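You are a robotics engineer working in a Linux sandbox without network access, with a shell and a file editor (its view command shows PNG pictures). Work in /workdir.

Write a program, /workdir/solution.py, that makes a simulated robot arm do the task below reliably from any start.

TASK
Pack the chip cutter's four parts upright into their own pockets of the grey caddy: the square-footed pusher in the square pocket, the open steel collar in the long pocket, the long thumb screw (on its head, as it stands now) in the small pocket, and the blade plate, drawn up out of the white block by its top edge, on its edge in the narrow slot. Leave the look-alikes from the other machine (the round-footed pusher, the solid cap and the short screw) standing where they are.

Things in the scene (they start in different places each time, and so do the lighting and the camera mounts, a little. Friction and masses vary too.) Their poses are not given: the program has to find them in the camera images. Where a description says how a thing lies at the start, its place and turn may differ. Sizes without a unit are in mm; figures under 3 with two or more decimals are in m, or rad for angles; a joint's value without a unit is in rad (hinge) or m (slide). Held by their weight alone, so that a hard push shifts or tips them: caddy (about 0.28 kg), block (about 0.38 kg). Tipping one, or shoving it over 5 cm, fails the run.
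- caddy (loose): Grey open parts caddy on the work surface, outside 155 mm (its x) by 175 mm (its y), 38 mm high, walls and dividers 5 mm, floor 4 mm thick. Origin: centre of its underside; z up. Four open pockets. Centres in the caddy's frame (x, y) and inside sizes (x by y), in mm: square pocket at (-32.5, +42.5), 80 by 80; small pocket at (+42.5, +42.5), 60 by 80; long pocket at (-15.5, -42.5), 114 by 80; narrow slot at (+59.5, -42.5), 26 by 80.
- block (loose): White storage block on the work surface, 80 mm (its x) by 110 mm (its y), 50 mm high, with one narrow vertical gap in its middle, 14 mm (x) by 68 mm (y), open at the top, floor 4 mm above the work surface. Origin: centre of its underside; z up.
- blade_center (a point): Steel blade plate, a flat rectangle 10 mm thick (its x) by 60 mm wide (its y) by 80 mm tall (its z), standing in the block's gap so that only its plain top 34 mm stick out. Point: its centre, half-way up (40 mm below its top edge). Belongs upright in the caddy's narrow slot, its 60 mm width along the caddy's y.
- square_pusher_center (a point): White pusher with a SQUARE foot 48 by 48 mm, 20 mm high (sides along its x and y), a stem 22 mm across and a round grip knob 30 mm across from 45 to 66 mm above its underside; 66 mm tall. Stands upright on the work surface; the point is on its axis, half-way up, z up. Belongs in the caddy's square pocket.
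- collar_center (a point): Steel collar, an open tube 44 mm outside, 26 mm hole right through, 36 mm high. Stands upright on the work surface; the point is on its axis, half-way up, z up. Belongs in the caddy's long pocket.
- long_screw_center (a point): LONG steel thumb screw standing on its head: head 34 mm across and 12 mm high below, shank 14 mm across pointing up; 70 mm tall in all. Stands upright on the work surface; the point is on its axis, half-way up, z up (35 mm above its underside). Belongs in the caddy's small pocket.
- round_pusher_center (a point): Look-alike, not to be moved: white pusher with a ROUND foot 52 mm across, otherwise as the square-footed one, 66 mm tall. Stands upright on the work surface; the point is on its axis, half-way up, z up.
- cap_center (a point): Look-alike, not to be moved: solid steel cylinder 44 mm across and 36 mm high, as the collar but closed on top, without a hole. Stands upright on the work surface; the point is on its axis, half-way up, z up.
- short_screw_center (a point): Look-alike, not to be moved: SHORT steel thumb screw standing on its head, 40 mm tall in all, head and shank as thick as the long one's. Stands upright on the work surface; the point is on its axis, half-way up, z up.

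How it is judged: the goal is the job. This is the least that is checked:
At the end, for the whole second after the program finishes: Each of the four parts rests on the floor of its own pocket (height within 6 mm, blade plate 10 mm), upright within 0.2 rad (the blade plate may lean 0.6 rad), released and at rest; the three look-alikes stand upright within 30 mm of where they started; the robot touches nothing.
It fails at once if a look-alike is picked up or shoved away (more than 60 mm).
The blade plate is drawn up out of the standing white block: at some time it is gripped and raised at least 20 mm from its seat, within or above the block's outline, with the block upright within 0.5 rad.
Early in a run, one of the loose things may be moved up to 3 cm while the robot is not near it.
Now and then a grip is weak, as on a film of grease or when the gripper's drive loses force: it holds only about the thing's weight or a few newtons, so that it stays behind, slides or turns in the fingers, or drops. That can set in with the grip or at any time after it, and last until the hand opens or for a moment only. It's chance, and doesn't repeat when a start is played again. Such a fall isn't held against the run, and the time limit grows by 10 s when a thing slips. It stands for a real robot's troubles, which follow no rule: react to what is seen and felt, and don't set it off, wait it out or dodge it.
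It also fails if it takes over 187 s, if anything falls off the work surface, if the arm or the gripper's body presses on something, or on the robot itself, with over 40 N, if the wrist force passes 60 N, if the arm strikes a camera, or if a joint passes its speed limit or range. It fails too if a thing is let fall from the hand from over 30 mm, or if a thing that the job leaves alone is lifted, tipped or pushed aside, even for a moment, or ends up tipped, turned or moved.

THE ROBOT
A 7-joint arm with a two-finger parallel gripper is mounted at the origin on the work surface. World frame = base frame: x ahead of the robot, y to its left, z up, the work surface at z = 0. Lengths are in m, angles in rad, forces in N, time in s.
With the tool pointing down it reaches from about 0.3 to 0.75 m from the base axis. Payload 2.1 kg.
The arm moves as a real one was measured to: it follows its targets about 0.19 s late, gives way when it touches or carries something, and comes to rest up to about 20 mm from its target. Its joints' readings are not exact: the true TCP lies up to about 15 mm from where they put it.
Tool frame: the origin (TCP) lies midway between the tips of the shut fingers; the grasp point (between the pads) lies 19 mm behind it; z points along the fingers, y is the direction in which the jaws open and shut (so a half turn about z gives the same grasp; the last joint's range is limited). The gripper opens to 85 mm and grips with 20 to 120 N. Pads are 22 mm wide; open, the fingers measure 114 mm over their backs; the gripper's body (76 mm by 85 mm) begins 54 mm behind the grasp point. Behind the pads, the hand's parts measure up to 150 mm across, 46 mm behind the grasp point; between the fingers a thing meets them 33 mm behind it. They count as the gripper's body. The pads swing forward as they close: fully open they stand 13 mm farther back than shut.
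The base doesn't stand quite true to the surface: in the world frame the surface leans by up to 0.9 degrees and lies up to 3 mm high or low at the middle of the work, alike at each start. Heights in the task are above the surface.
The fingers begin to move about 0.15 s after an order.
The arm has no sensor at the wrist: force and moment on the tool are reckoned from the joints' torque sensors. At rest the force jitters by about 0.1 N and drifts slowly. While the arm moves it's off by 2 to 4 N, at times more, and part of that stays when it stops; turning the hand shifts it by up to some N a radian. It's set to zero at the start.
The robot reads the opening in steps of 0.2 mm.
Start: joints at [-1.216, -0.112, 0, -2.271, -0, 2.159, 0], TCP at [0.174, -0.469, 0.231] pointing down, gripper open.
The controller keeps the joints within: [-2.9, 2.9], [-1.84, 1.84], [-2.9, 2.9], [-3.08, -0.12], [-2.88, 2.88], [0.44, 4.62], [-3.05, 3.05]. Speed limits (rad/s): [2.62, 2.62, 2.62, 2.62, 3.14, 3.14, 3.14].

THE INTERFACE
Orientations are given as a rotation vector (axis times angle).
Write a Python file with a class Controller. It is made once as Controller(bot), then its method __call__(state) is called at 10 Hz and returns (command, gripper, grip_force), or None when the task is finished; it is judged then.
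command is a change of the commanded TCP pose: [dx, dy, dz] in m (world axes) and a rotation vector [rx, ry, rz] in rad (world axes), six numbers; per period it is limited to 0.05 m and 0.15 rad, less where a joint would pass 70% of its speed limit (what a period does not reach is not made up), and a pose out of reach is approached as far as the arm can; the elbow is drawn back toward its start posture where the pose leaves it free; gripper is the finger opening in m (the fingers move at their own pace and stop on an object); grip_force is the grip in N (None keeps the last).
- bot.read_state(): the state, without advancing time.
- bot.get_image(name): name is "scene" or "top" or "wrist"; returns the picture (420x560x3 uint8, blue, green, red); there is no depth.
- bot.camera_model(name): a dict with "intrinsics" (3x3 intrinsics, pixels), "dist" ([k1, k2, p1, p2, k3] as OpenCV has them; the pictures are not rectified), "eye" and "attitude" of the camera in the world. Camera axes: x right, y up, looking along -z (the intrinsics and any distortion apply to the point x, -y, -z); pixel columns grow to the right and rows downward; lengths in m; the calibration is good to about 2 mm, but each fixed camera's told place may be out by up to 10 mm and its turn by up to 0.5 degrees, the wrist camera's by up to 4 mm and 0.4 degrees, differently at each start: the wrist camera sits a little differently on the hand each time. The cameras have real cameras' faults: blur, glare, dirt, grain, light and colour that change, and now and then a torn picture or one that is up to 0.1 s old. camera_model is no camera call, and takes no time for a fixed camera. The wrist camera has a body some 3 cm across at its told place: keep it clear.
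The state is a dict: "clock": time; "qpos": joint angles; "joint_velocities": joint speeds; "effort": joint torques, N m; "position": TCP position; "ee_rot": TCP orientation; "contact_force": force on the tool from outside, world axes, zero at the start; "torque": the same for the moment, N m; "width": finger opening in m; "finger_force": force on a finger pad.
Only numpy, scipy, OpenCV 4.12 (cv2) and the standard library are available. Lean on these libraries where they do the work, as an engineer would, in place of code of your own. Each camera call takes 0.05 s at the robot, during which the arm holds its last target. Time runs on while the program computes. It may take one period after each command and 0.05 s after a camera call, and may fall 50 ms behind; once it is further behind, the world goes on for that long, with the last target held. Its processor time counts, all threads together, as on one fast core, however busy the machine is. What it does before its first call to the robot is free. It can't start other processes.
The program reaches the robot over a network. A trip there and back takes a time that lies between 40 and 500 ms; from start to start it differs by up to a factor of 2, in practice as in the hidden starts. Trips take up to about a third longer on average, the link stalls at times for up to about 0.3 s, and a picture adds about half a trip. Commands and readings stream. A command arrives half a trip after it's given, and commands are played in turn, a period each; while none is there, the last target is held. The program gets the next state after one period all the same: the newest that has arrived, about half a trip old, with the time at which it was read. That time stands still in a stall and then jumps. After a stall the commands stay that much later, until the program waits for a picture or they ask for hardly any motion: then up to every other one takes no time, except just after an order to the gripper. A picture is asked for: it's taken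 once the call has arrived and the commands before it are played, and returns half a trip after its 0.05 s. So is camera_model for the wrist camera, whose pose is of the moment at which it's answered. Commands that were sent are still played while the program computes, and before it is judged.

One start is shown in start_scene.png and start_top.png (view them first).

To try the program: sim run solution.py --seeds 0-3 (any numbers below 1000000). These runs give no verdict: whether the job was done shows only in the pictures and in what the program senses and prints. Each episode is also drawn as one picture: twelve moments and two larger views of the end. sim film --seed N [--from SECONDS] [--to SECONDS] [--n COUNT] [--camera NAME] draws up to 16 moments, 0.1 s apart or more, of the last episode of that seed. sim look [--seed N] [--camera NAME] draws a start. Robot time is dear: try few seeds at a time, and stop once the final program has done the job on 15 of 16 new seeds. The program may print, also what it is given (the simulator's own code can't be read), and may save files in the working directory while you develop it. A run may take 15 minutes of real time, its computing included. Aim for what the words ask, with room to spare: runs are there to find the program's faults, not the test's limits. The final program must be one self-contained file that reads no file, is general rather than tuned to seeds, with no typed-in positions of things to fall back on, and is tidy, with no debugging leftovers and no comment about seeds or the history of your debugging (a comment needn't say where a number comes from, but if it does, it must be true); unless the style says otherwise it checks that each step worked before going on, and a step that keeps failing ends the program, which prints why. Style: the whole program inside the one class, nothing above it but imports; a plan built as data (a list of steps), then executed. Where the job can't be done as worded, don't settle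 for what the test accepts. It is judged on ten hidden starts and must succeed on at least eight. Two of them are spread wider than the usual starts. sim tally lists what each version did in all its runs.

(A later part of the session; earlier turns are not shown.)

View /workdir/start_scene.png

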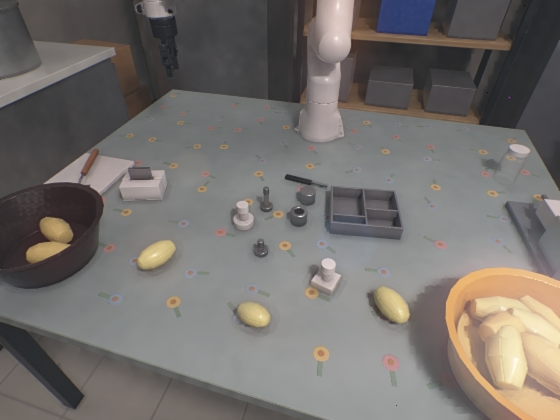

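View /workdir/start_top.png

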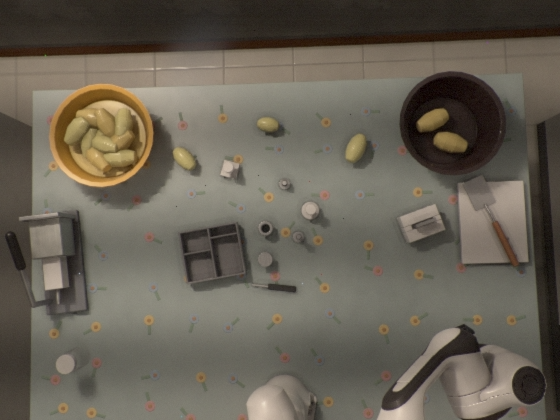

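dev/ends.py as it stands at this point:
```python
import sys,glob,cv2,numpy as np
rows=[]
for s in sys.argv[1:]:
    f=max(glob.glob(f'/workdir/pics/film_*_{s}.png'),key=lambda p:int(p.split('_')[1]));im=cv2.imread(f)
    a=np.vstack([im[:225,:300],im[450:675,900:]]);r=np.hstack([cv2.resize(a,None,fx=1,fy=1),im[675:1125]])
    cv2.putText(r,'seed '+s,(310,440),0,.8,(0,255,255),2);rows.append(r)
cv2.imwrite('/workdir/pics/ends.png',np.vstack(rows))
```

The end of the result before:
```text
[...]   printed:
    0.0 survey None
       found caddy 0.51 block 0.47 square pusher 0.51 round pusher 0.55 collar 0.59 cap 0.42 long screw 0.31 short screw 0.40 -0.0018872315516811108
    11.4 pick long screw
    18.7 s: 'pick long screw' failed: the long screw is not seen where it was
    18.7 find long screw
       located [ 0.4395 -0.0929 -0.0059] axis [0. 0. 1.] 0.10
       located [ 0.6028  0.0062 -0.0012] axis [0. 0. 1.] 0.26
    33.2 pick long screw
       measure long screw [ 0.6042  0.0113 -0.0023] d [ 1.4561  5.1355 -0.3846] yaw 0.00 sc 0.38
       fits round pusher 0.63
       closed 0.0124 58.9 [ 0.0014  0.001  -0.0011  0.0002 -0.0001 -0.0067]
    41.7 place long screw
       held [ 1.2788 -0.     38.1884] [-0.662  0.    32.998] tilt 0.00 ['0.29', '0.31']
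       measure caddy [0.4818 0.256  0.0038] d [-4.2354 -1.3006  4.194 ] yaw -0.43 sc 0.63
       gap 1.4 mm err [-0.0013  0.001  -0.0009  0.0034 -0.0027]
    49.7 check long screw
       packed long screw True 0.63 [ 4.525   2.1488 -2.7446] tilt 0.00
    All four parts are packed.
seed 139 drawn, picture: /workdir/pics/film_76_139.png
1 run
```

```bash
cd /workdir && python3 -m pyflakes solution.py; md5sum solution.py; sim run solution.py --seeds 140-143; python3 dev/ends.py 140 141 142 143
```

View /workdir/pics/ends.png

```text
1e5f8b423d0ffa30ca5a16919b92dcff  solution.py
seed 140: ran (89.85 s, 5.22 s of it while the program computed)
  peaks (forces smoothed over 0.04 s; joint_speed as a share of its limit): {'wrist_N': 7.67, 'joint_speed': 0.38}
  printed:
    All four parts are packed.
seed 141: ran (87.84 s, 5.15 s of it while the program computed)
  peaks (forces smoothed over 0.04 s; joint_speed as a share of its limit): {'wrist_N': 5.41, 'joint_speed': 0.37}
  printed:
    All four parts are packed.
seed 142: ran (93.92 s, 5.15 s of it while the program computed)
  peaks (forces smoothed over 0.04 s; joint_speed as a share of its limit): {'wrist_N': 9.05, 'joint_speed': 0.45}
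  printed:
    All four parts are packed.
seed 143: ran (93.36 s, 5.72 s of it while the program computed)
  peaks (forces smoothed over 0.04 s; joint_speed as a share of its limit): {'wrist_N': 8.98, 'joint_speed': 0.27}
  printed:
    All four parts are packed.
seed 140 drawn, picture: /workdir/pics/film_80_140.png
seed 141 drawn, picture: /workdir/pics/film_80_141.png
seed 142 drawn, picture: /workdir/pics/film_80_142.png
seed 143 drawn, picture: /workdir/pics/film_80_143.png
4 run
```

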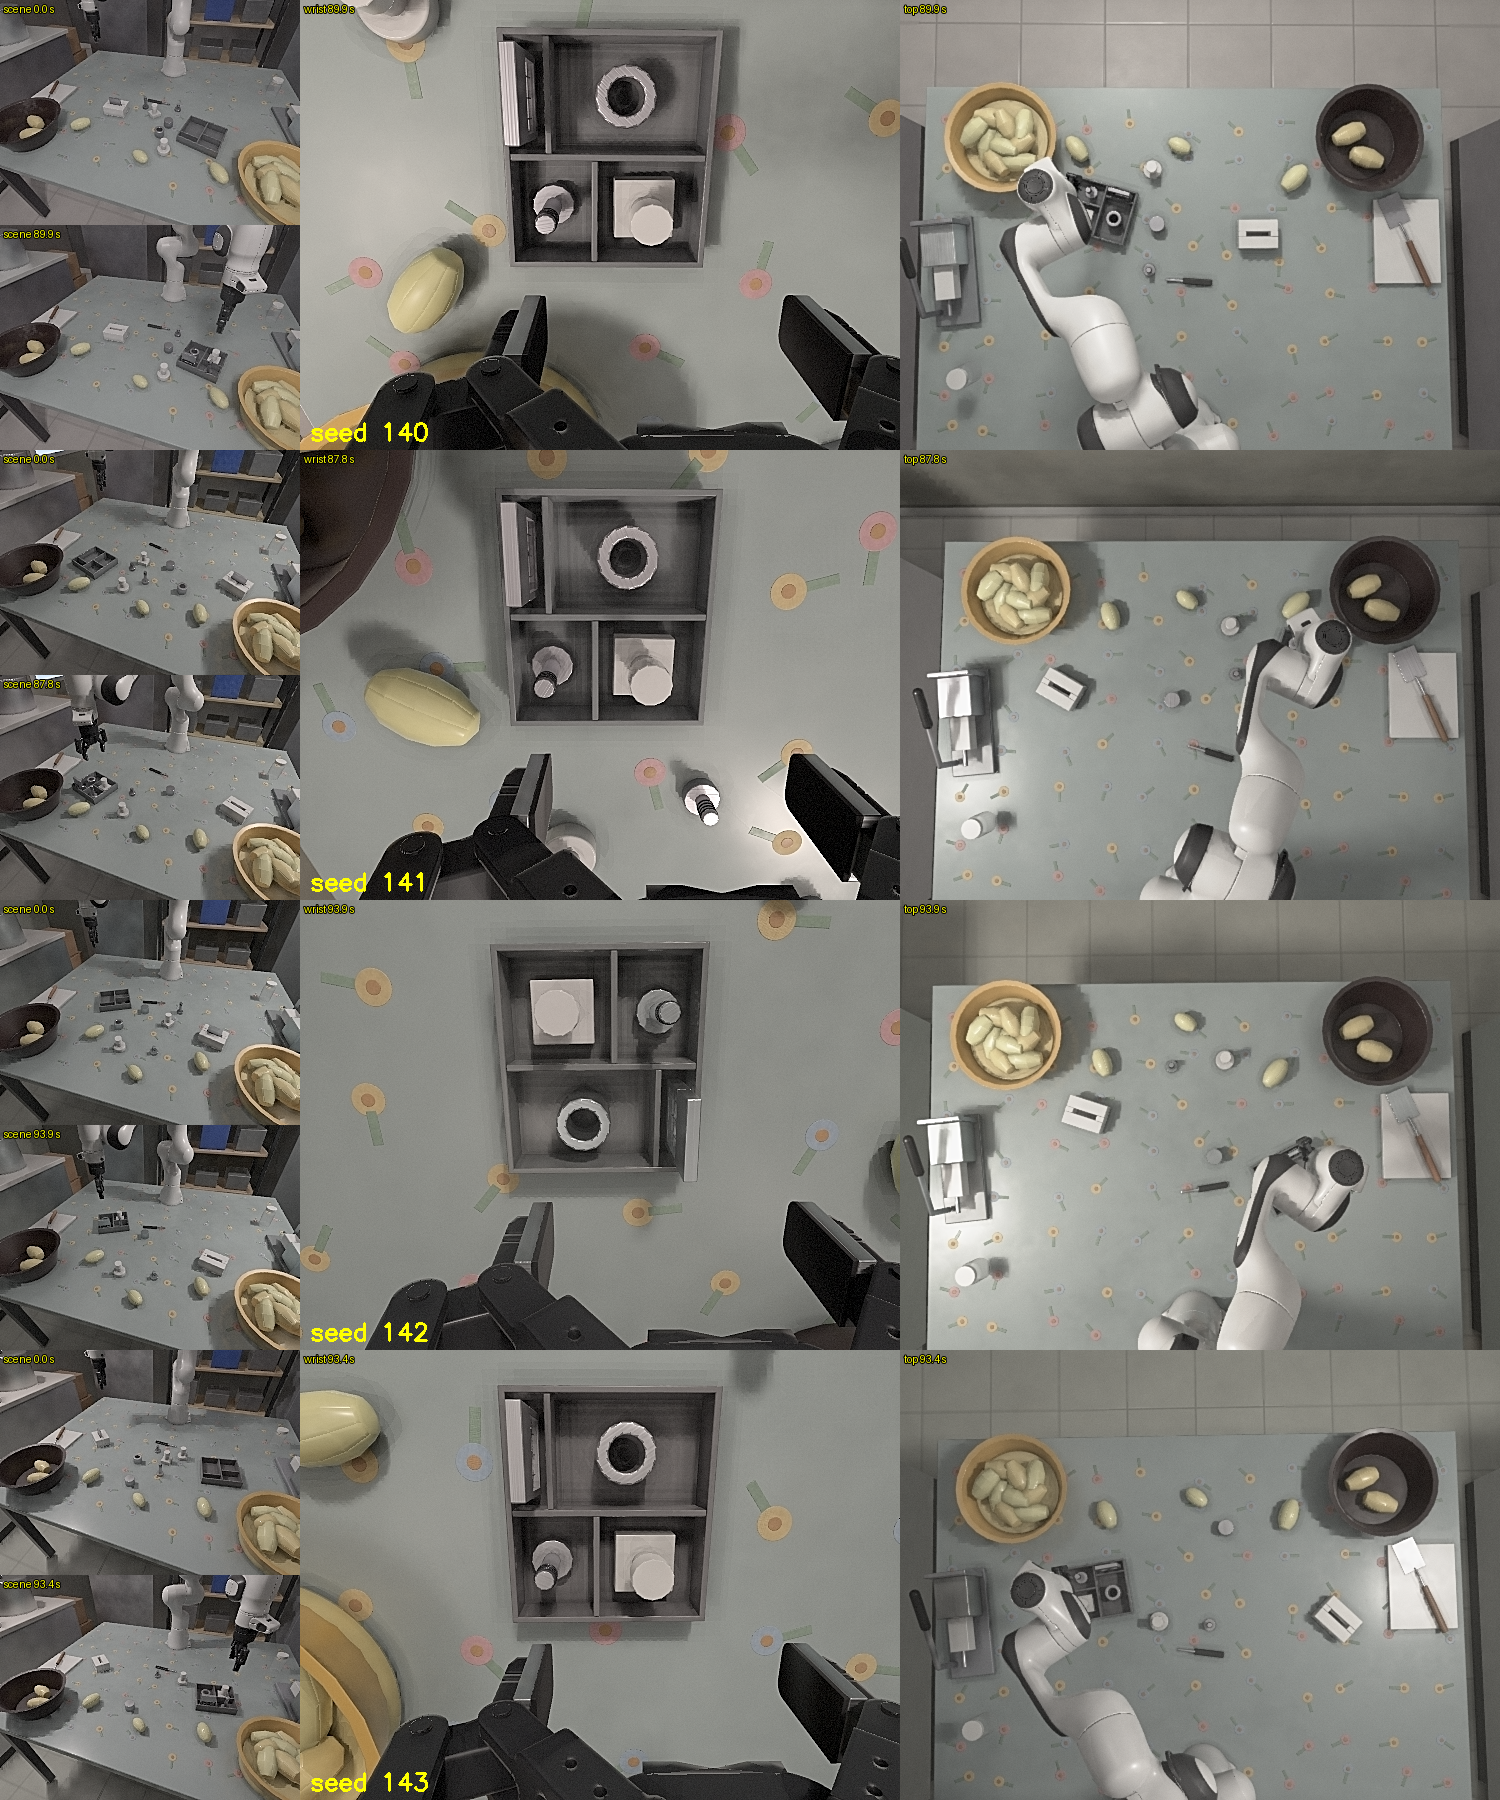

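```bash
cd /workdir && sim run solution.py --seeds 144-147; python3 dev/ends.py 144 145 146 147
```

View /workdir/pics/ends.png

```text
seed 144: ran (95.82 s, 5.02 s of it while the program computed)
  peaks (forces smoothed over 0.04 s; joint_speed as a share of its limit): {'wrist_N': 7.71, 'joint_speed': 0.41}
  printed:
    56.2 s: 'pick collar' failed: the grip was weak
    All four parts are packed.
seed 145: ran (96.69 s, 5.4 s of it while the program computed)
  peaks (forces smoothed over 0.04 s; joint_speed as a share of its limit): {'wrist_N': 8.55, 'joint_speed': 0.37}
  printed:
    All four parts are packed.
seed 146: ran (99.75 s, 5.41 s of it while the program computed)
  peaks (forces smoothed over 0.04 s; joint_speed as a share of its limit): {'wrist_N': 8.23, 'joint_speed': 0.37}
  printed:
    All four parts are packed.
seed 147: ran (103.07 s, 5.84 s of it while the program computed)
  peaks (forces smoothed over 0.04 s; joint_speed as a share of its limit): {'wrist_N': 8.56, 'joint_speed': 0.28}
  printed:
    42.9 s: 'pick square pusher' failed: the grip was weak
    All four parts are packed.
seed 144 drawn, picture: /workdir/pics/film_84_144.png
seed 145 drawn, picture: /workdir/pics/film_84_145.png
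seed 146 drawn, picture: /workdir/pics/film_84_146.png
seed 147 drawn, picture: /workdir/pics/film_84_147.png
4 run
```

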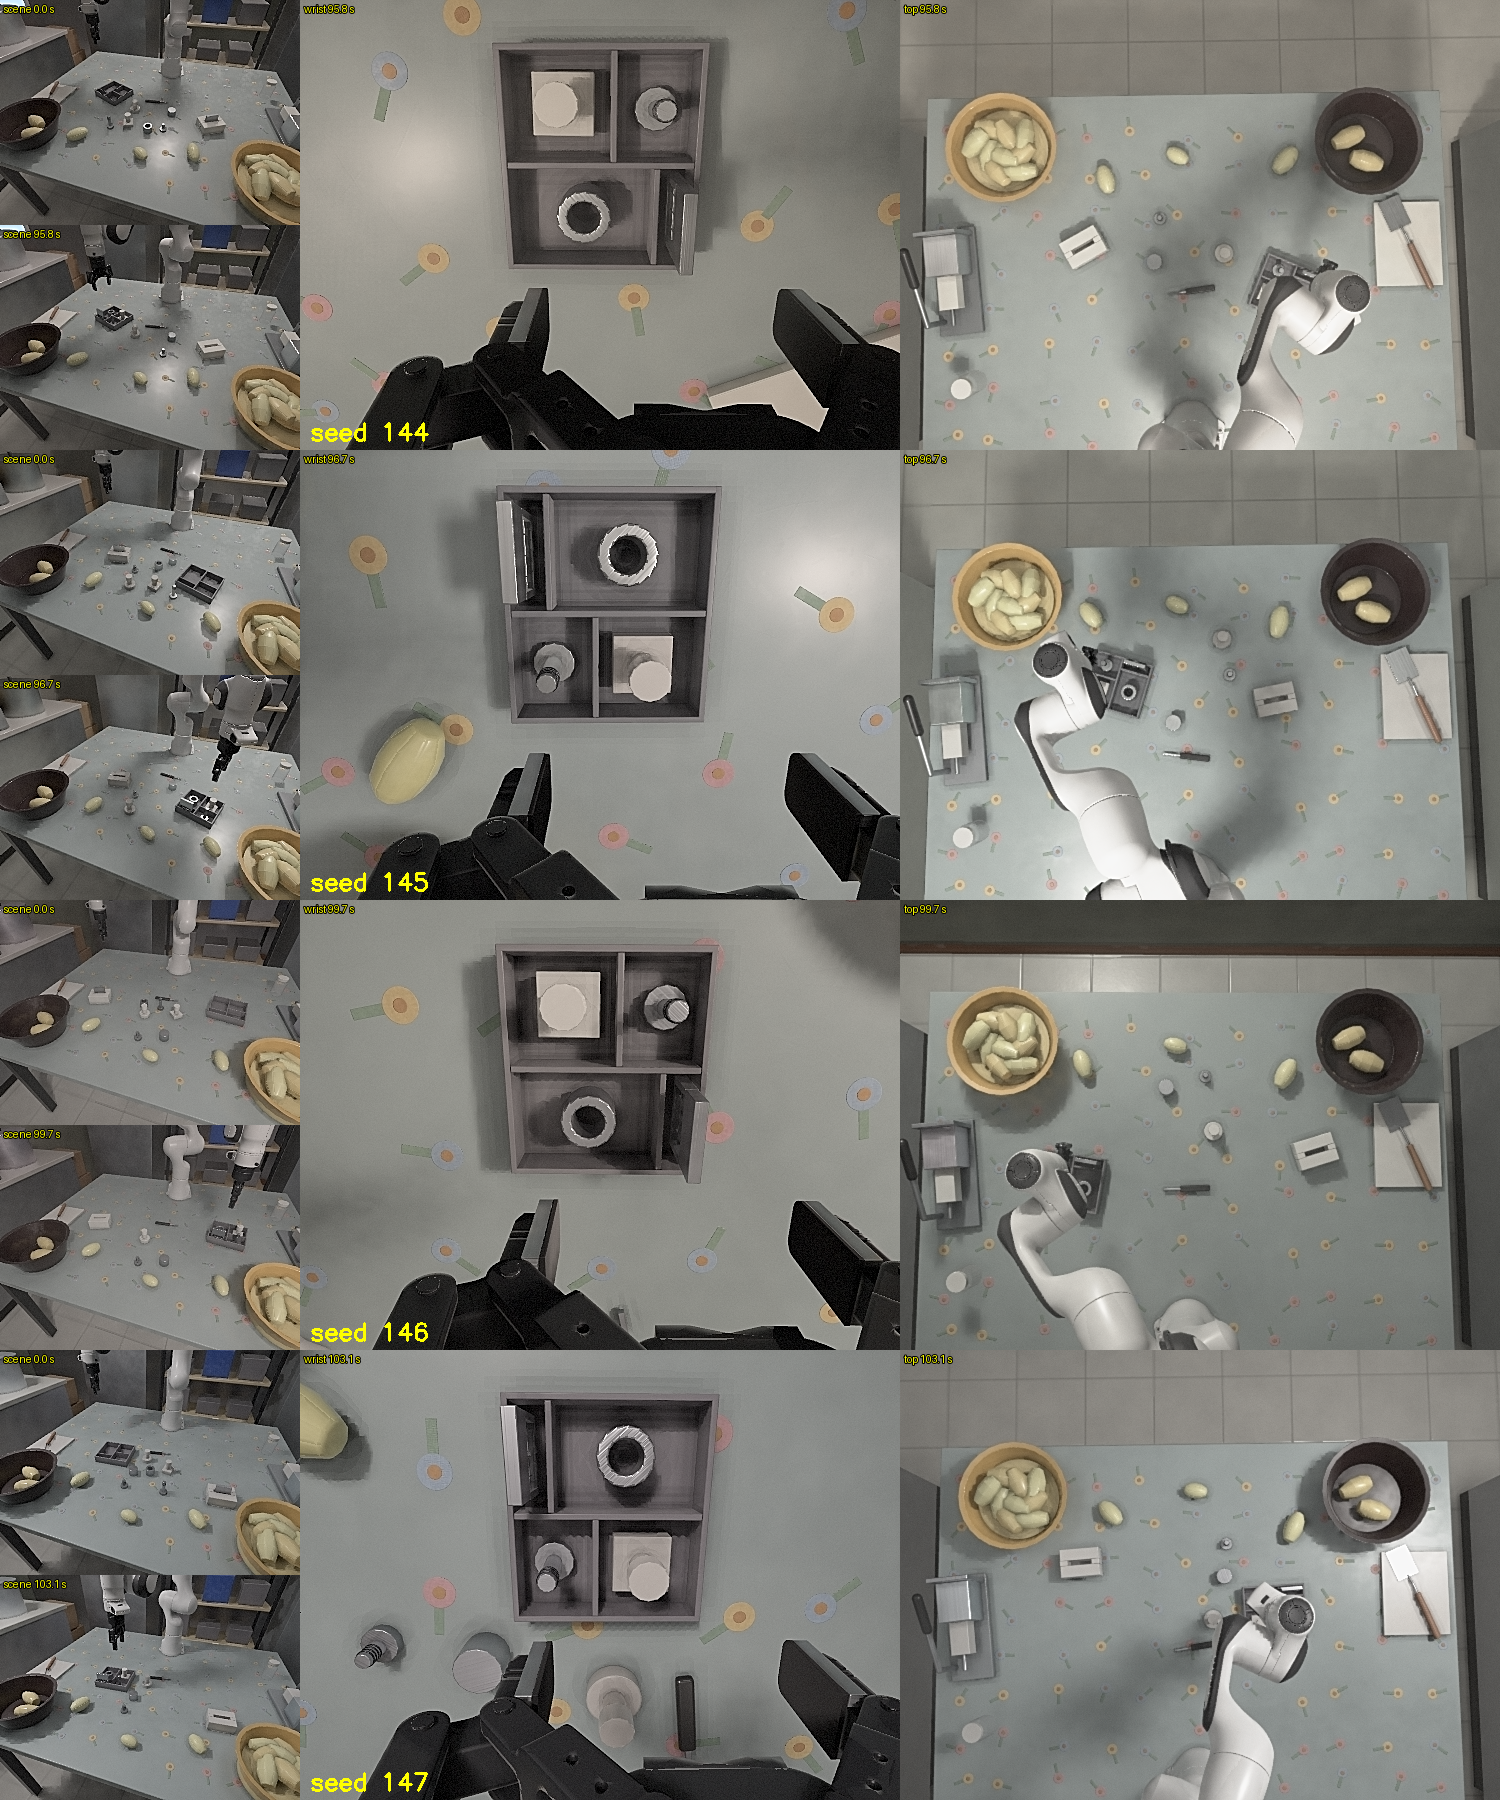

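```bash
cd /workdir && sim run solution.py --seeds 148-151; python3 dev/ends.py 148 149 150 151
```

View /workdir/pics/ends.png

```text
seed 148: ran (118.71 s, 7.31 s of it while the program computed)
  peaks (forces smoothed over 0.04 s; joint_speed as a share of its limit): {'wrist_N': 7.06, 'joint_speed': 0.33}
  printed:
    17.6 s: 'pick long screw' failed: it is not seen standing where it was
    41.0 s: 'pick long screw' failed: the grip was weak
    99.2 s: 'pick blade' failed: the grip was weak
    All four parts are packed.
seed 149: ran (105.16 s, 6.2 s of it while the program computed)
  peaks (forces smoothed over 0.04 s; joint_speed as a share of its limit): {'wrist_N': 9.83, 'joint_speed': 0.43}
  printed:
    26.2 s: 'pick long screw' failed: the grip was weak
    All four parts are packed.
seed 150: ran (108.12 s, 7.08 s of it while the program computed)
  peaks (forces smoothed over 0.04 s; joint_speed as a share of its limit): {'wrist_N': 9.73, 'joint_speed': 0.32}
  printed:
    60.8 s: 'pick collar' failed: it slipped out of the fingers
    All four parts are packed.
seed 151: ran (100.46 s, 7.4 s of it while the program computed)
  peaks (forces smoothed over 0.04 s; joint_speed as a share of its limit): {'wrist_N': 10.06, 'joint_speed': 0.28}
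  printed:
    38.6 s: 'pick square pusher' failed: it slipped out of the fingers
    All four parts are packed.
seed 148 drawn, picture: /workdir/pics/film_88_148.png
seed 149 drawn, picture: /workdir/pics/film_88_149.png
seed 150 drawn, picture: /workdir/pics/film_88_150.png
seed 151 drawn, picture: /workdir/pics/film_88_151.png
4 run
```

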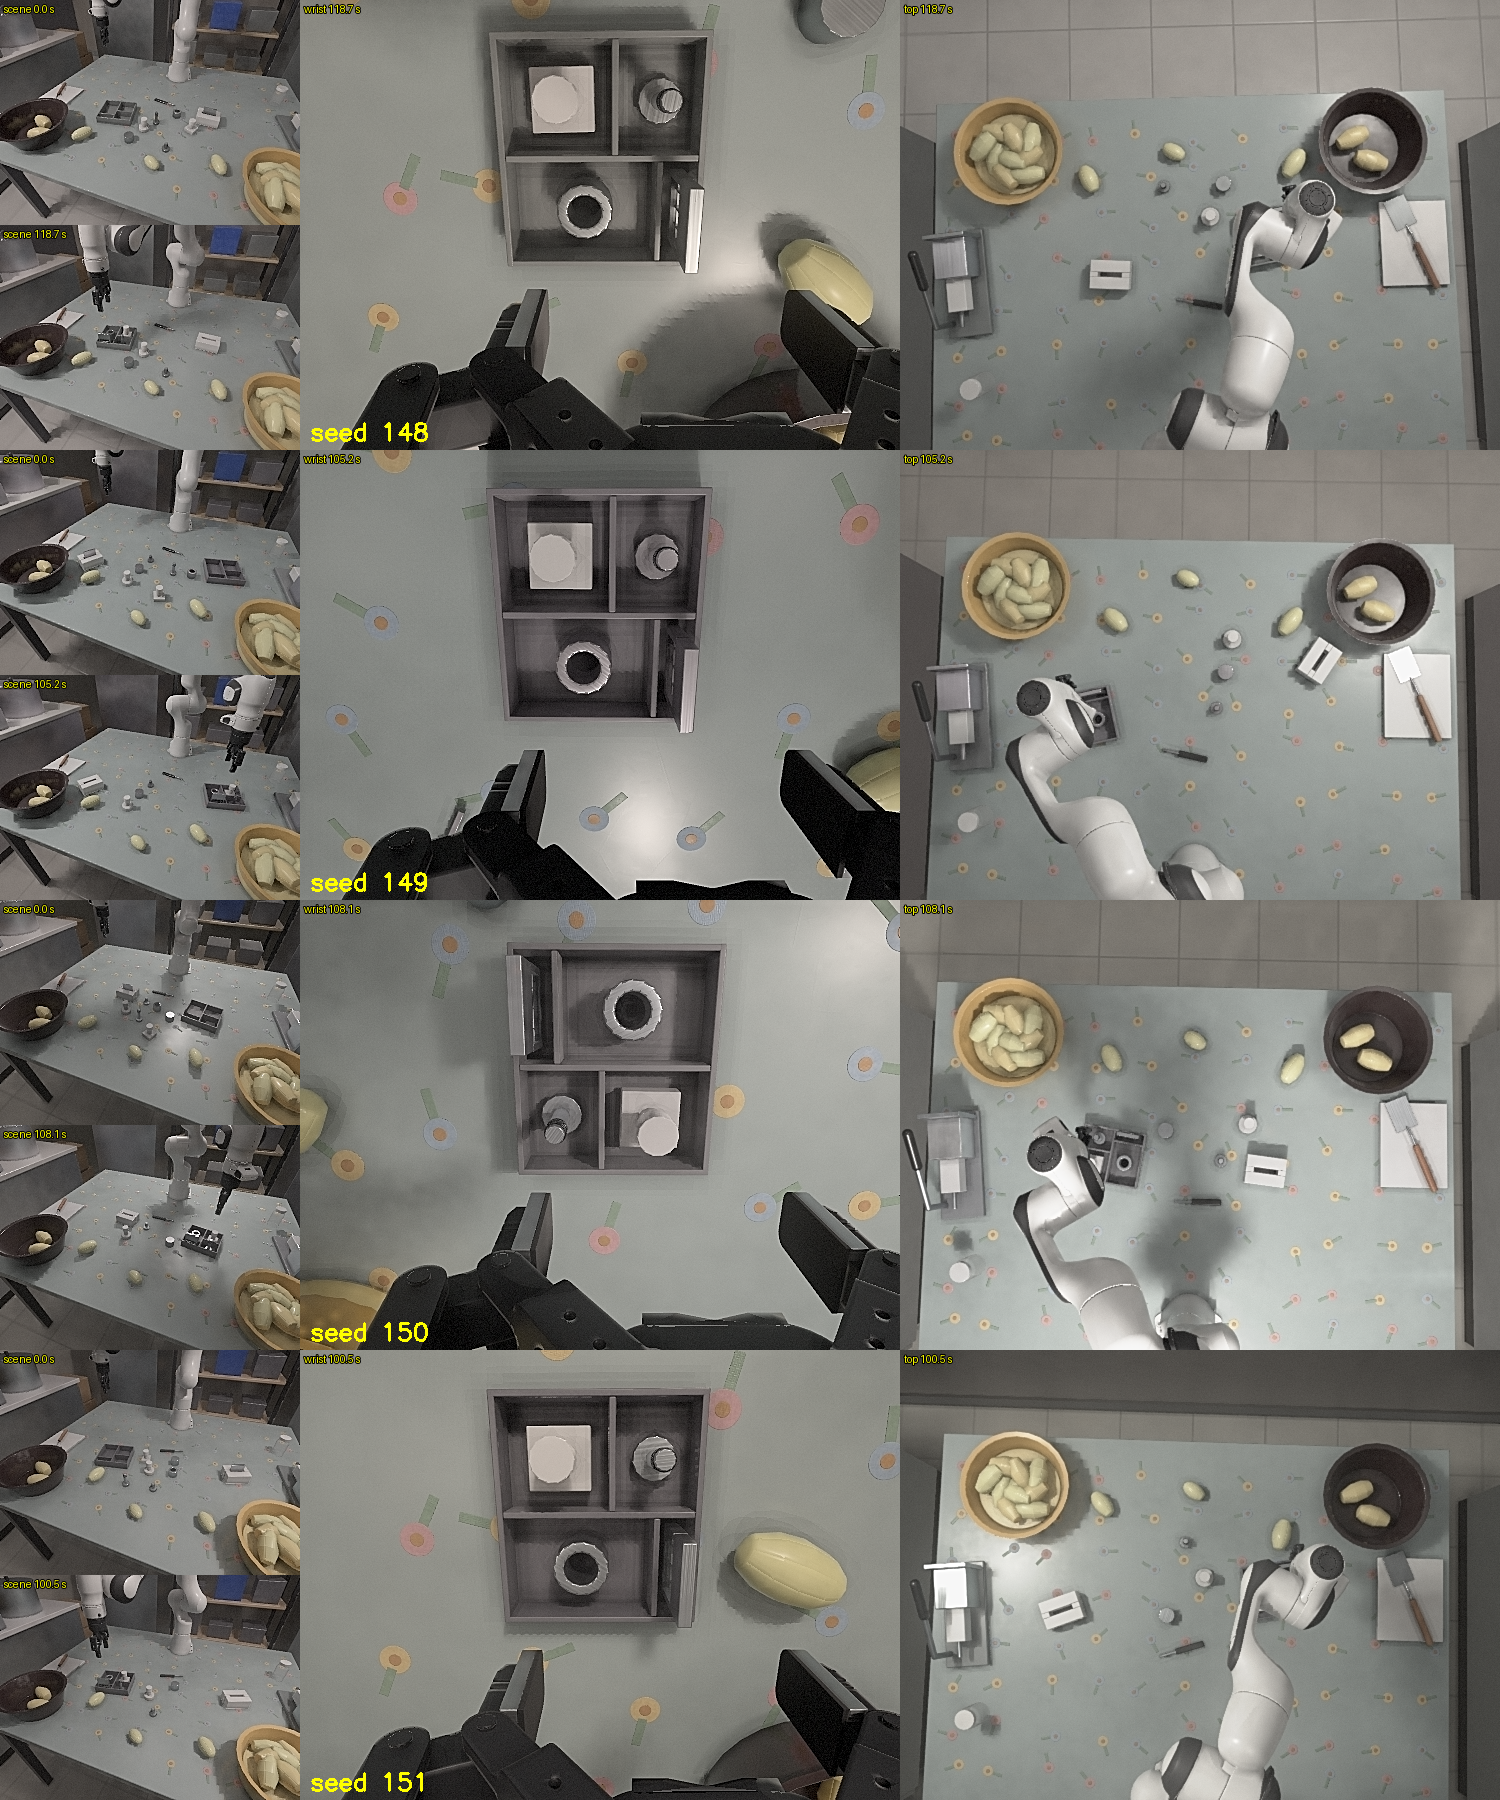

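```bash
cd /workdir && sim film --seed 150 --from 58.6 --to 61.4 --n 8 --camera wrist; sim film --seed 151 --from 36.4 --to 39.2 --n 8 --camera wrist; python3 -c "
import cv2,glob,numpy as np
cv2.imwrite('pics/b.png',np.vstack([cv2.imread(glob.glob('pics/part_*_%d.png'%s)[0]) for s in (150,151)]))"; sim run solution.py --seeds 152-155; python3 dev/ends.py 152 153 154 155
```

View /workdir/pics/b.png

View /workdir/pics/ends.png

```text
picture: /workdir/pics/part_4_150.png
picture: /workdir/pics/part_5_151.png
seed 152: ran (98.37 s, 5.79 s of it while the program computed)
  peaks (forces smoothed over 0.04 s; joint_speed as a share of its limit): {'wrist_N': 7.64, 'joint_speed': 0.36}
  printed:
    76.5 s: 'pick blade' failed: the grip was weak
    All four parts are packed.
seed 153: ran (99.66 s, 5.75 s of it while the program computed)
  peaks (forces smoothed over 0.04 s; joint_speed as a share of its limit): {'wrist_N': 10.65, 'joint_speed': 0.38}
  printed:
    All four parts are packed.
seed 154: ran (108.94 s, 5.87 s of it while the program computed)
  peaks (forces smoothed over 0.04 s; joint_speed as a share of its limit): {'wrist_N': 9.53, 'joint_speed': 0.35}
  printed:
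    65.8 s: 'pick collar' failed: the grip was weak
    All four parts are packed.
seed 155: ran (88.27 s, 5.41 s of it while the program computed)
  peaks (forces smoothed over 0.04 s; joint_speed as a share of its limit): {'wrist_N': 6.47, 'joint_speed': 0.29}
  printed:
    All four parts are packed.
seed 152 drawn, picture: /workdir/pics/film_92_152.png
seed 153 drawn, picture: /workdir/pics/film_92_153.png
seed 154 drawn, picture: /workdir/pics/film_92_154.png
seed 155 drawn, picture: /workdir/pics/film_92_155.png
4 run
```

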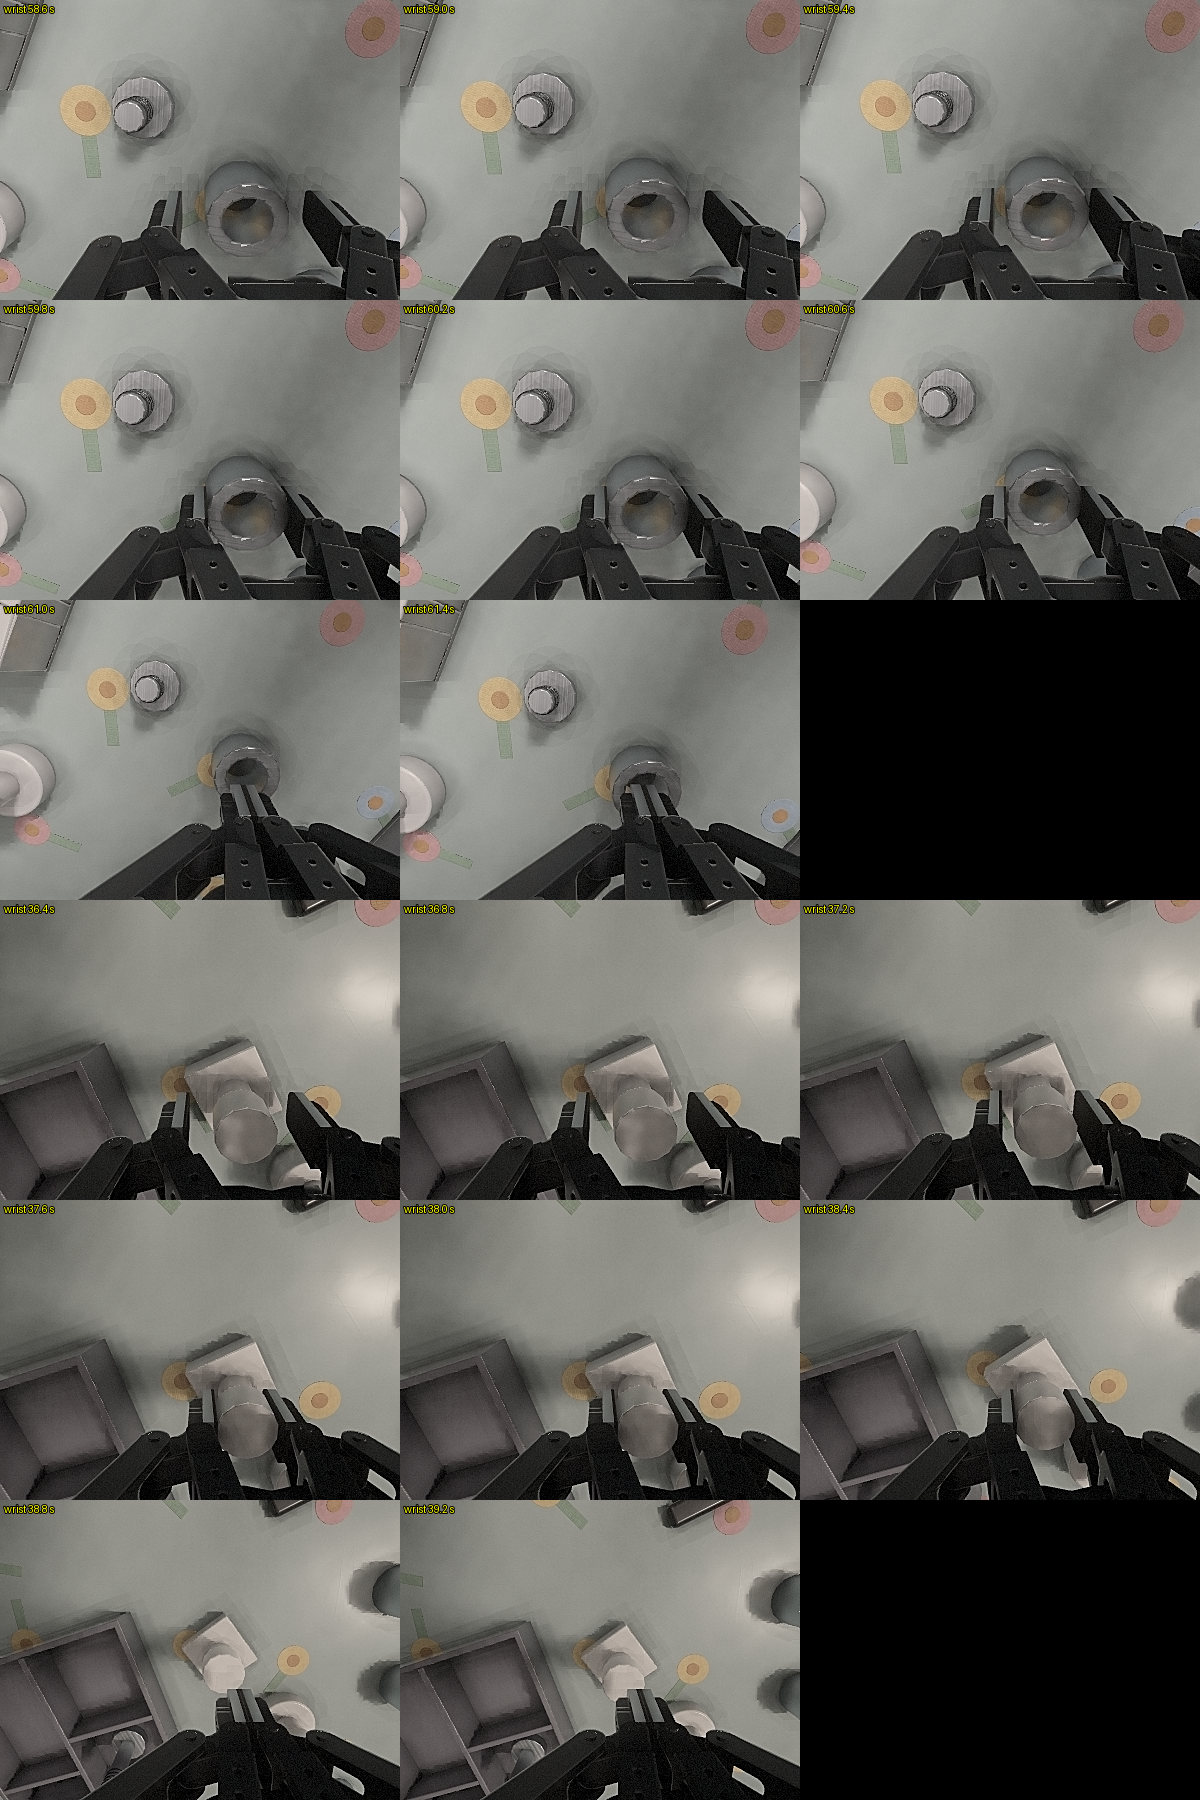

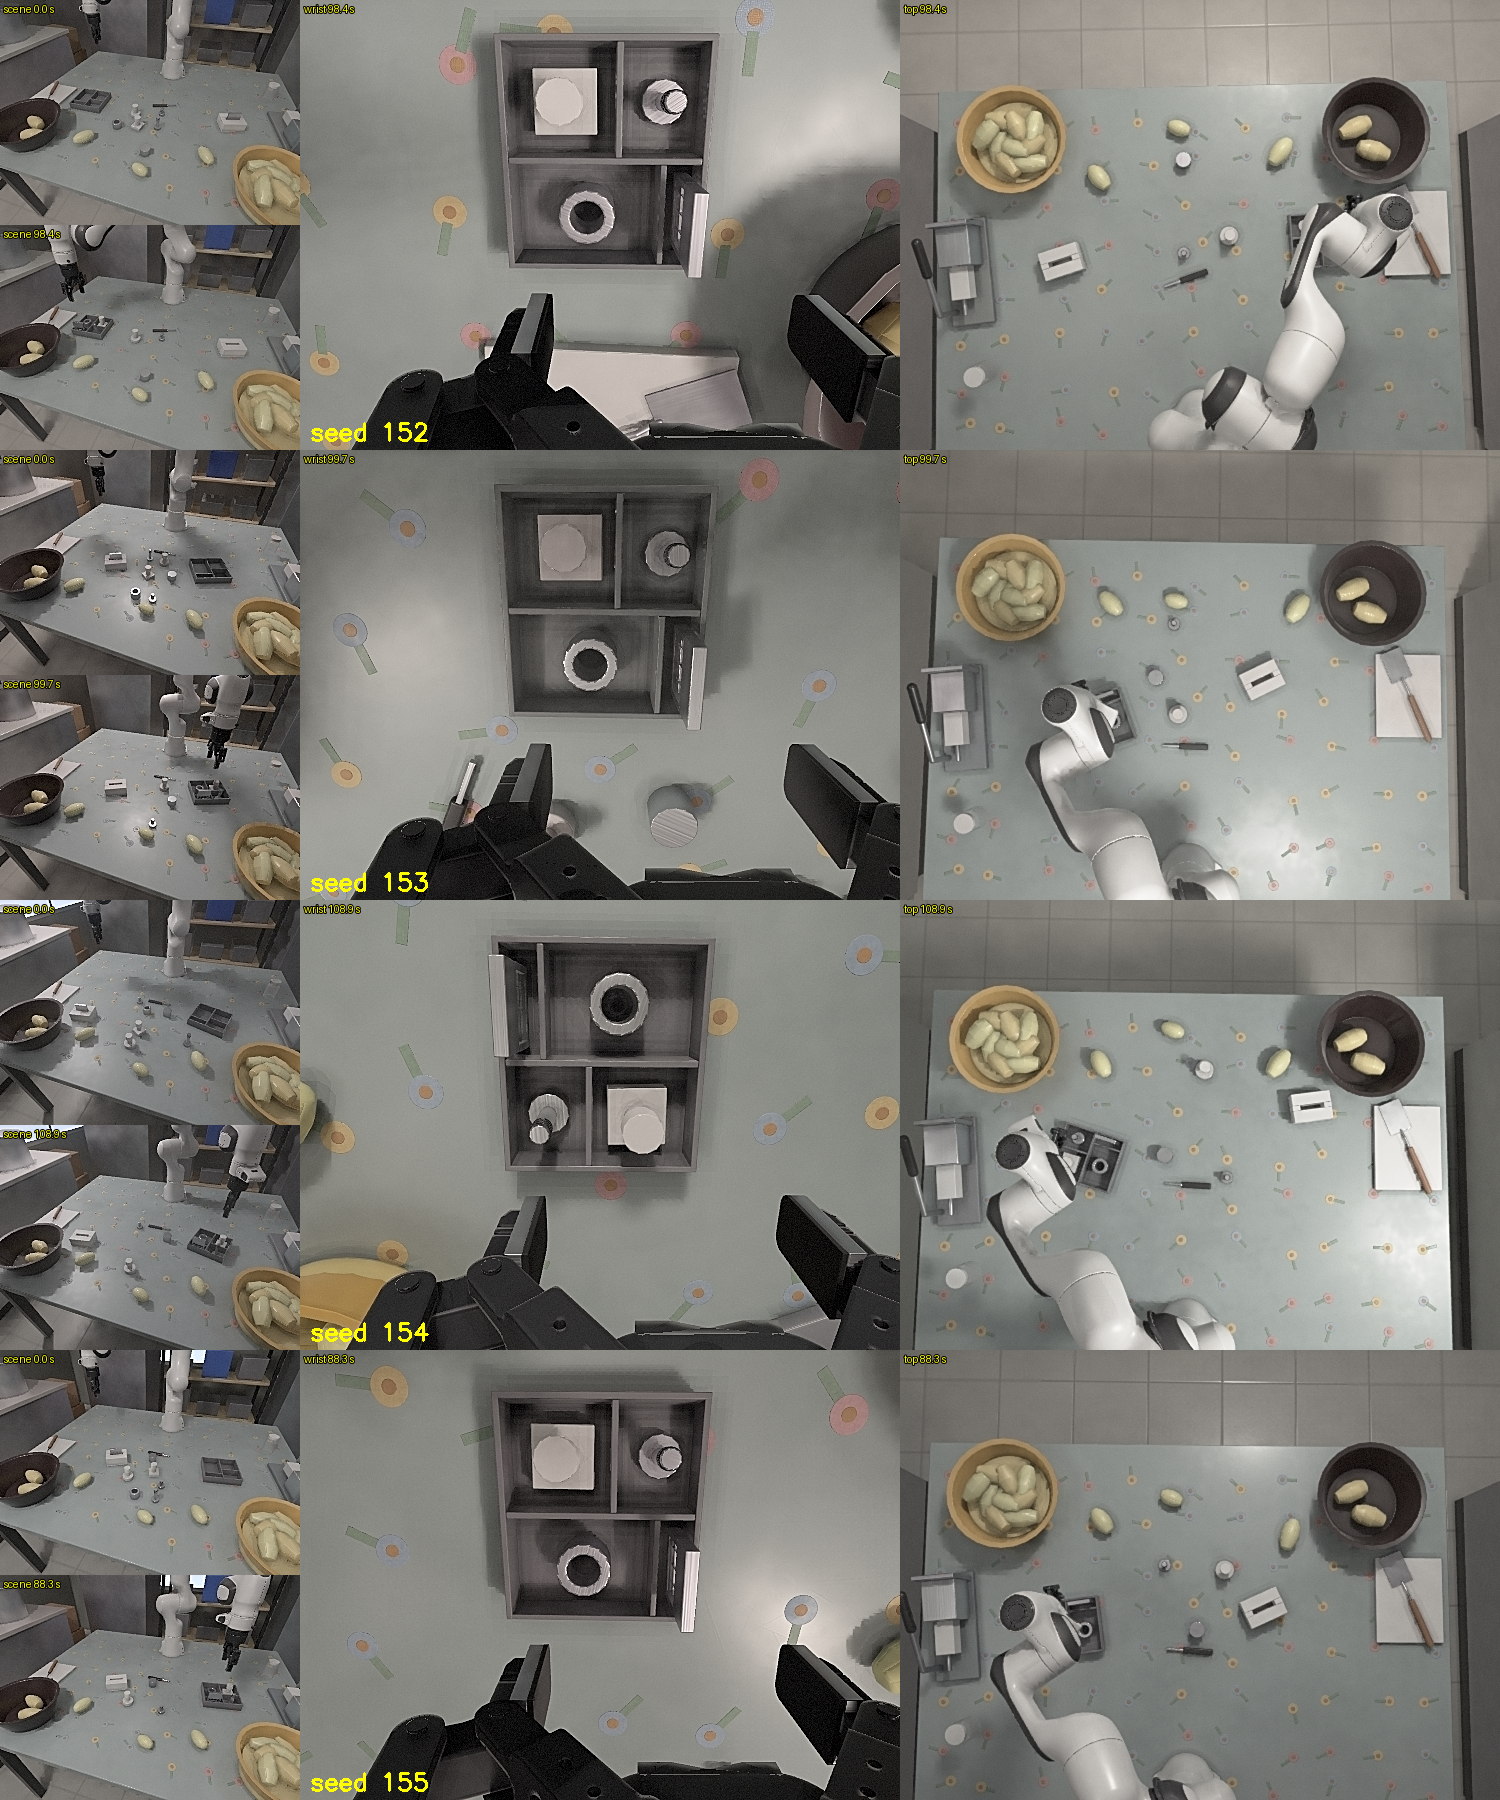

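```bash
cd /workdir && md5sum solution.py; wc -l solution.py; grep -n "^[a-zA-Z]" solution.py; grep -n -i "seed\|debug\|open(\"\|pickle\|TODO" solution.py; grep -n "print(" solution.py; sim tally | tail -30
```

```text
1e5f8b423d0ffa30ca5a16919b92dcff  solution.py
1160 solution.py
1:from itertools import combinations, product
2:from math import dist
3:from types import SimpleNamespace as Record
5:import cv2
6:import numpy as np
7:from scipy import fft, ndimage, optimize
8:from scipy.spatial.transform import Rotation
11:class Controller:
115:                print(f"Giving up: no time is left to look for the {part}.")
122:                print(f"{self.state['clock']:.1f} s: '{label}' failed: {reason}")
124:                    print(f"Giving up: '{label}' keeps failing.")
127:        print("All four parts are packed.")
231:                print(f"The {name} is no longer seen standing in its pocket.")
versions 1-14: 34 runs
version 15, dev/dbg.py: 1 runs, on seeds 106; peak wrist force 1 N, highest fall 0 mm, largest shift of a thing to be left alone 0 mm
version 16, solution.py: 16 runs, on seeds 108-123; peak wrist force 12 N, highest fall 1 mm, largest shift of a thing to be left alone 1 mm
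version 17, dev/dbg.py: 1 runs, on seeds 120; peak wrist force 12 N, highest fall 0 mm, largest shift of a thing to be left alone 0 mm
version 18, dev/dbg.py: 1 runs, on seeds 120; peak wrist force 7 N, highest fall 0 mm, largest shift of a thing to be left alone 0 mm
version 19, dev/dbg.py: 1 runs, on seeds 120; peak wrist force 8 N, highest fall 0 mm, largest shift of a thing to be left alone 0 mm
version 20, solution.py: 4 runs, on seeds 124-127; peak wrist force 11 N, highest fall 0 mm, largest shift of a thing to be left alone 353 mm
version 21, dev/dbg.py: 1 runs, on seeds 126; peak wrist force 8 N, highest fall 0 mm, largest shift of a thing to be left alone 0 mm
version 22, dev/dbg.py: 2 runs, on seeds 118,139; peak wrist force 2 N, highest fall 0 mm, largest shift of a thing to be left alone 0 mm
version 23, solution.py: 13 runs, on seeds 126,128-139; peak wrist force 22 N, highest fall 20 mm, largest shift of a thing to be left alone 306 mm
version 24, dev/dbg.py: 1 runs, on seeds 133; peak wrist force 2 N, highest fall 0 mm, largest shift of a thing to be left alone 0 mm
version 25, dev/dbg.py: 1 runs, on seeds 139; peak wrist force 8 N, highest fall 0 mm, largest shift of a thing to be left alone 0 mm
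version 26, solution.py as it stands: 16 runs, on seeds 140-155; peak wrist force 11 N, highest fall 5 mm, largest shift of a thing to be left alone 2 mm
```

```bash
cd /workdir && sim tally --help 2>&1 | head -20; sim --help 2>&1 | head -30
```

```text
usage: sim tally [-h] [program]

positional arguments:
  program

options:
  -h, --help  show this help message and exit
usage: sim [-h] {run,look,film,tally} ...

positional arguments:
  {run,look,film,tally}

options:
  -h, --help            show this help message and exit
```

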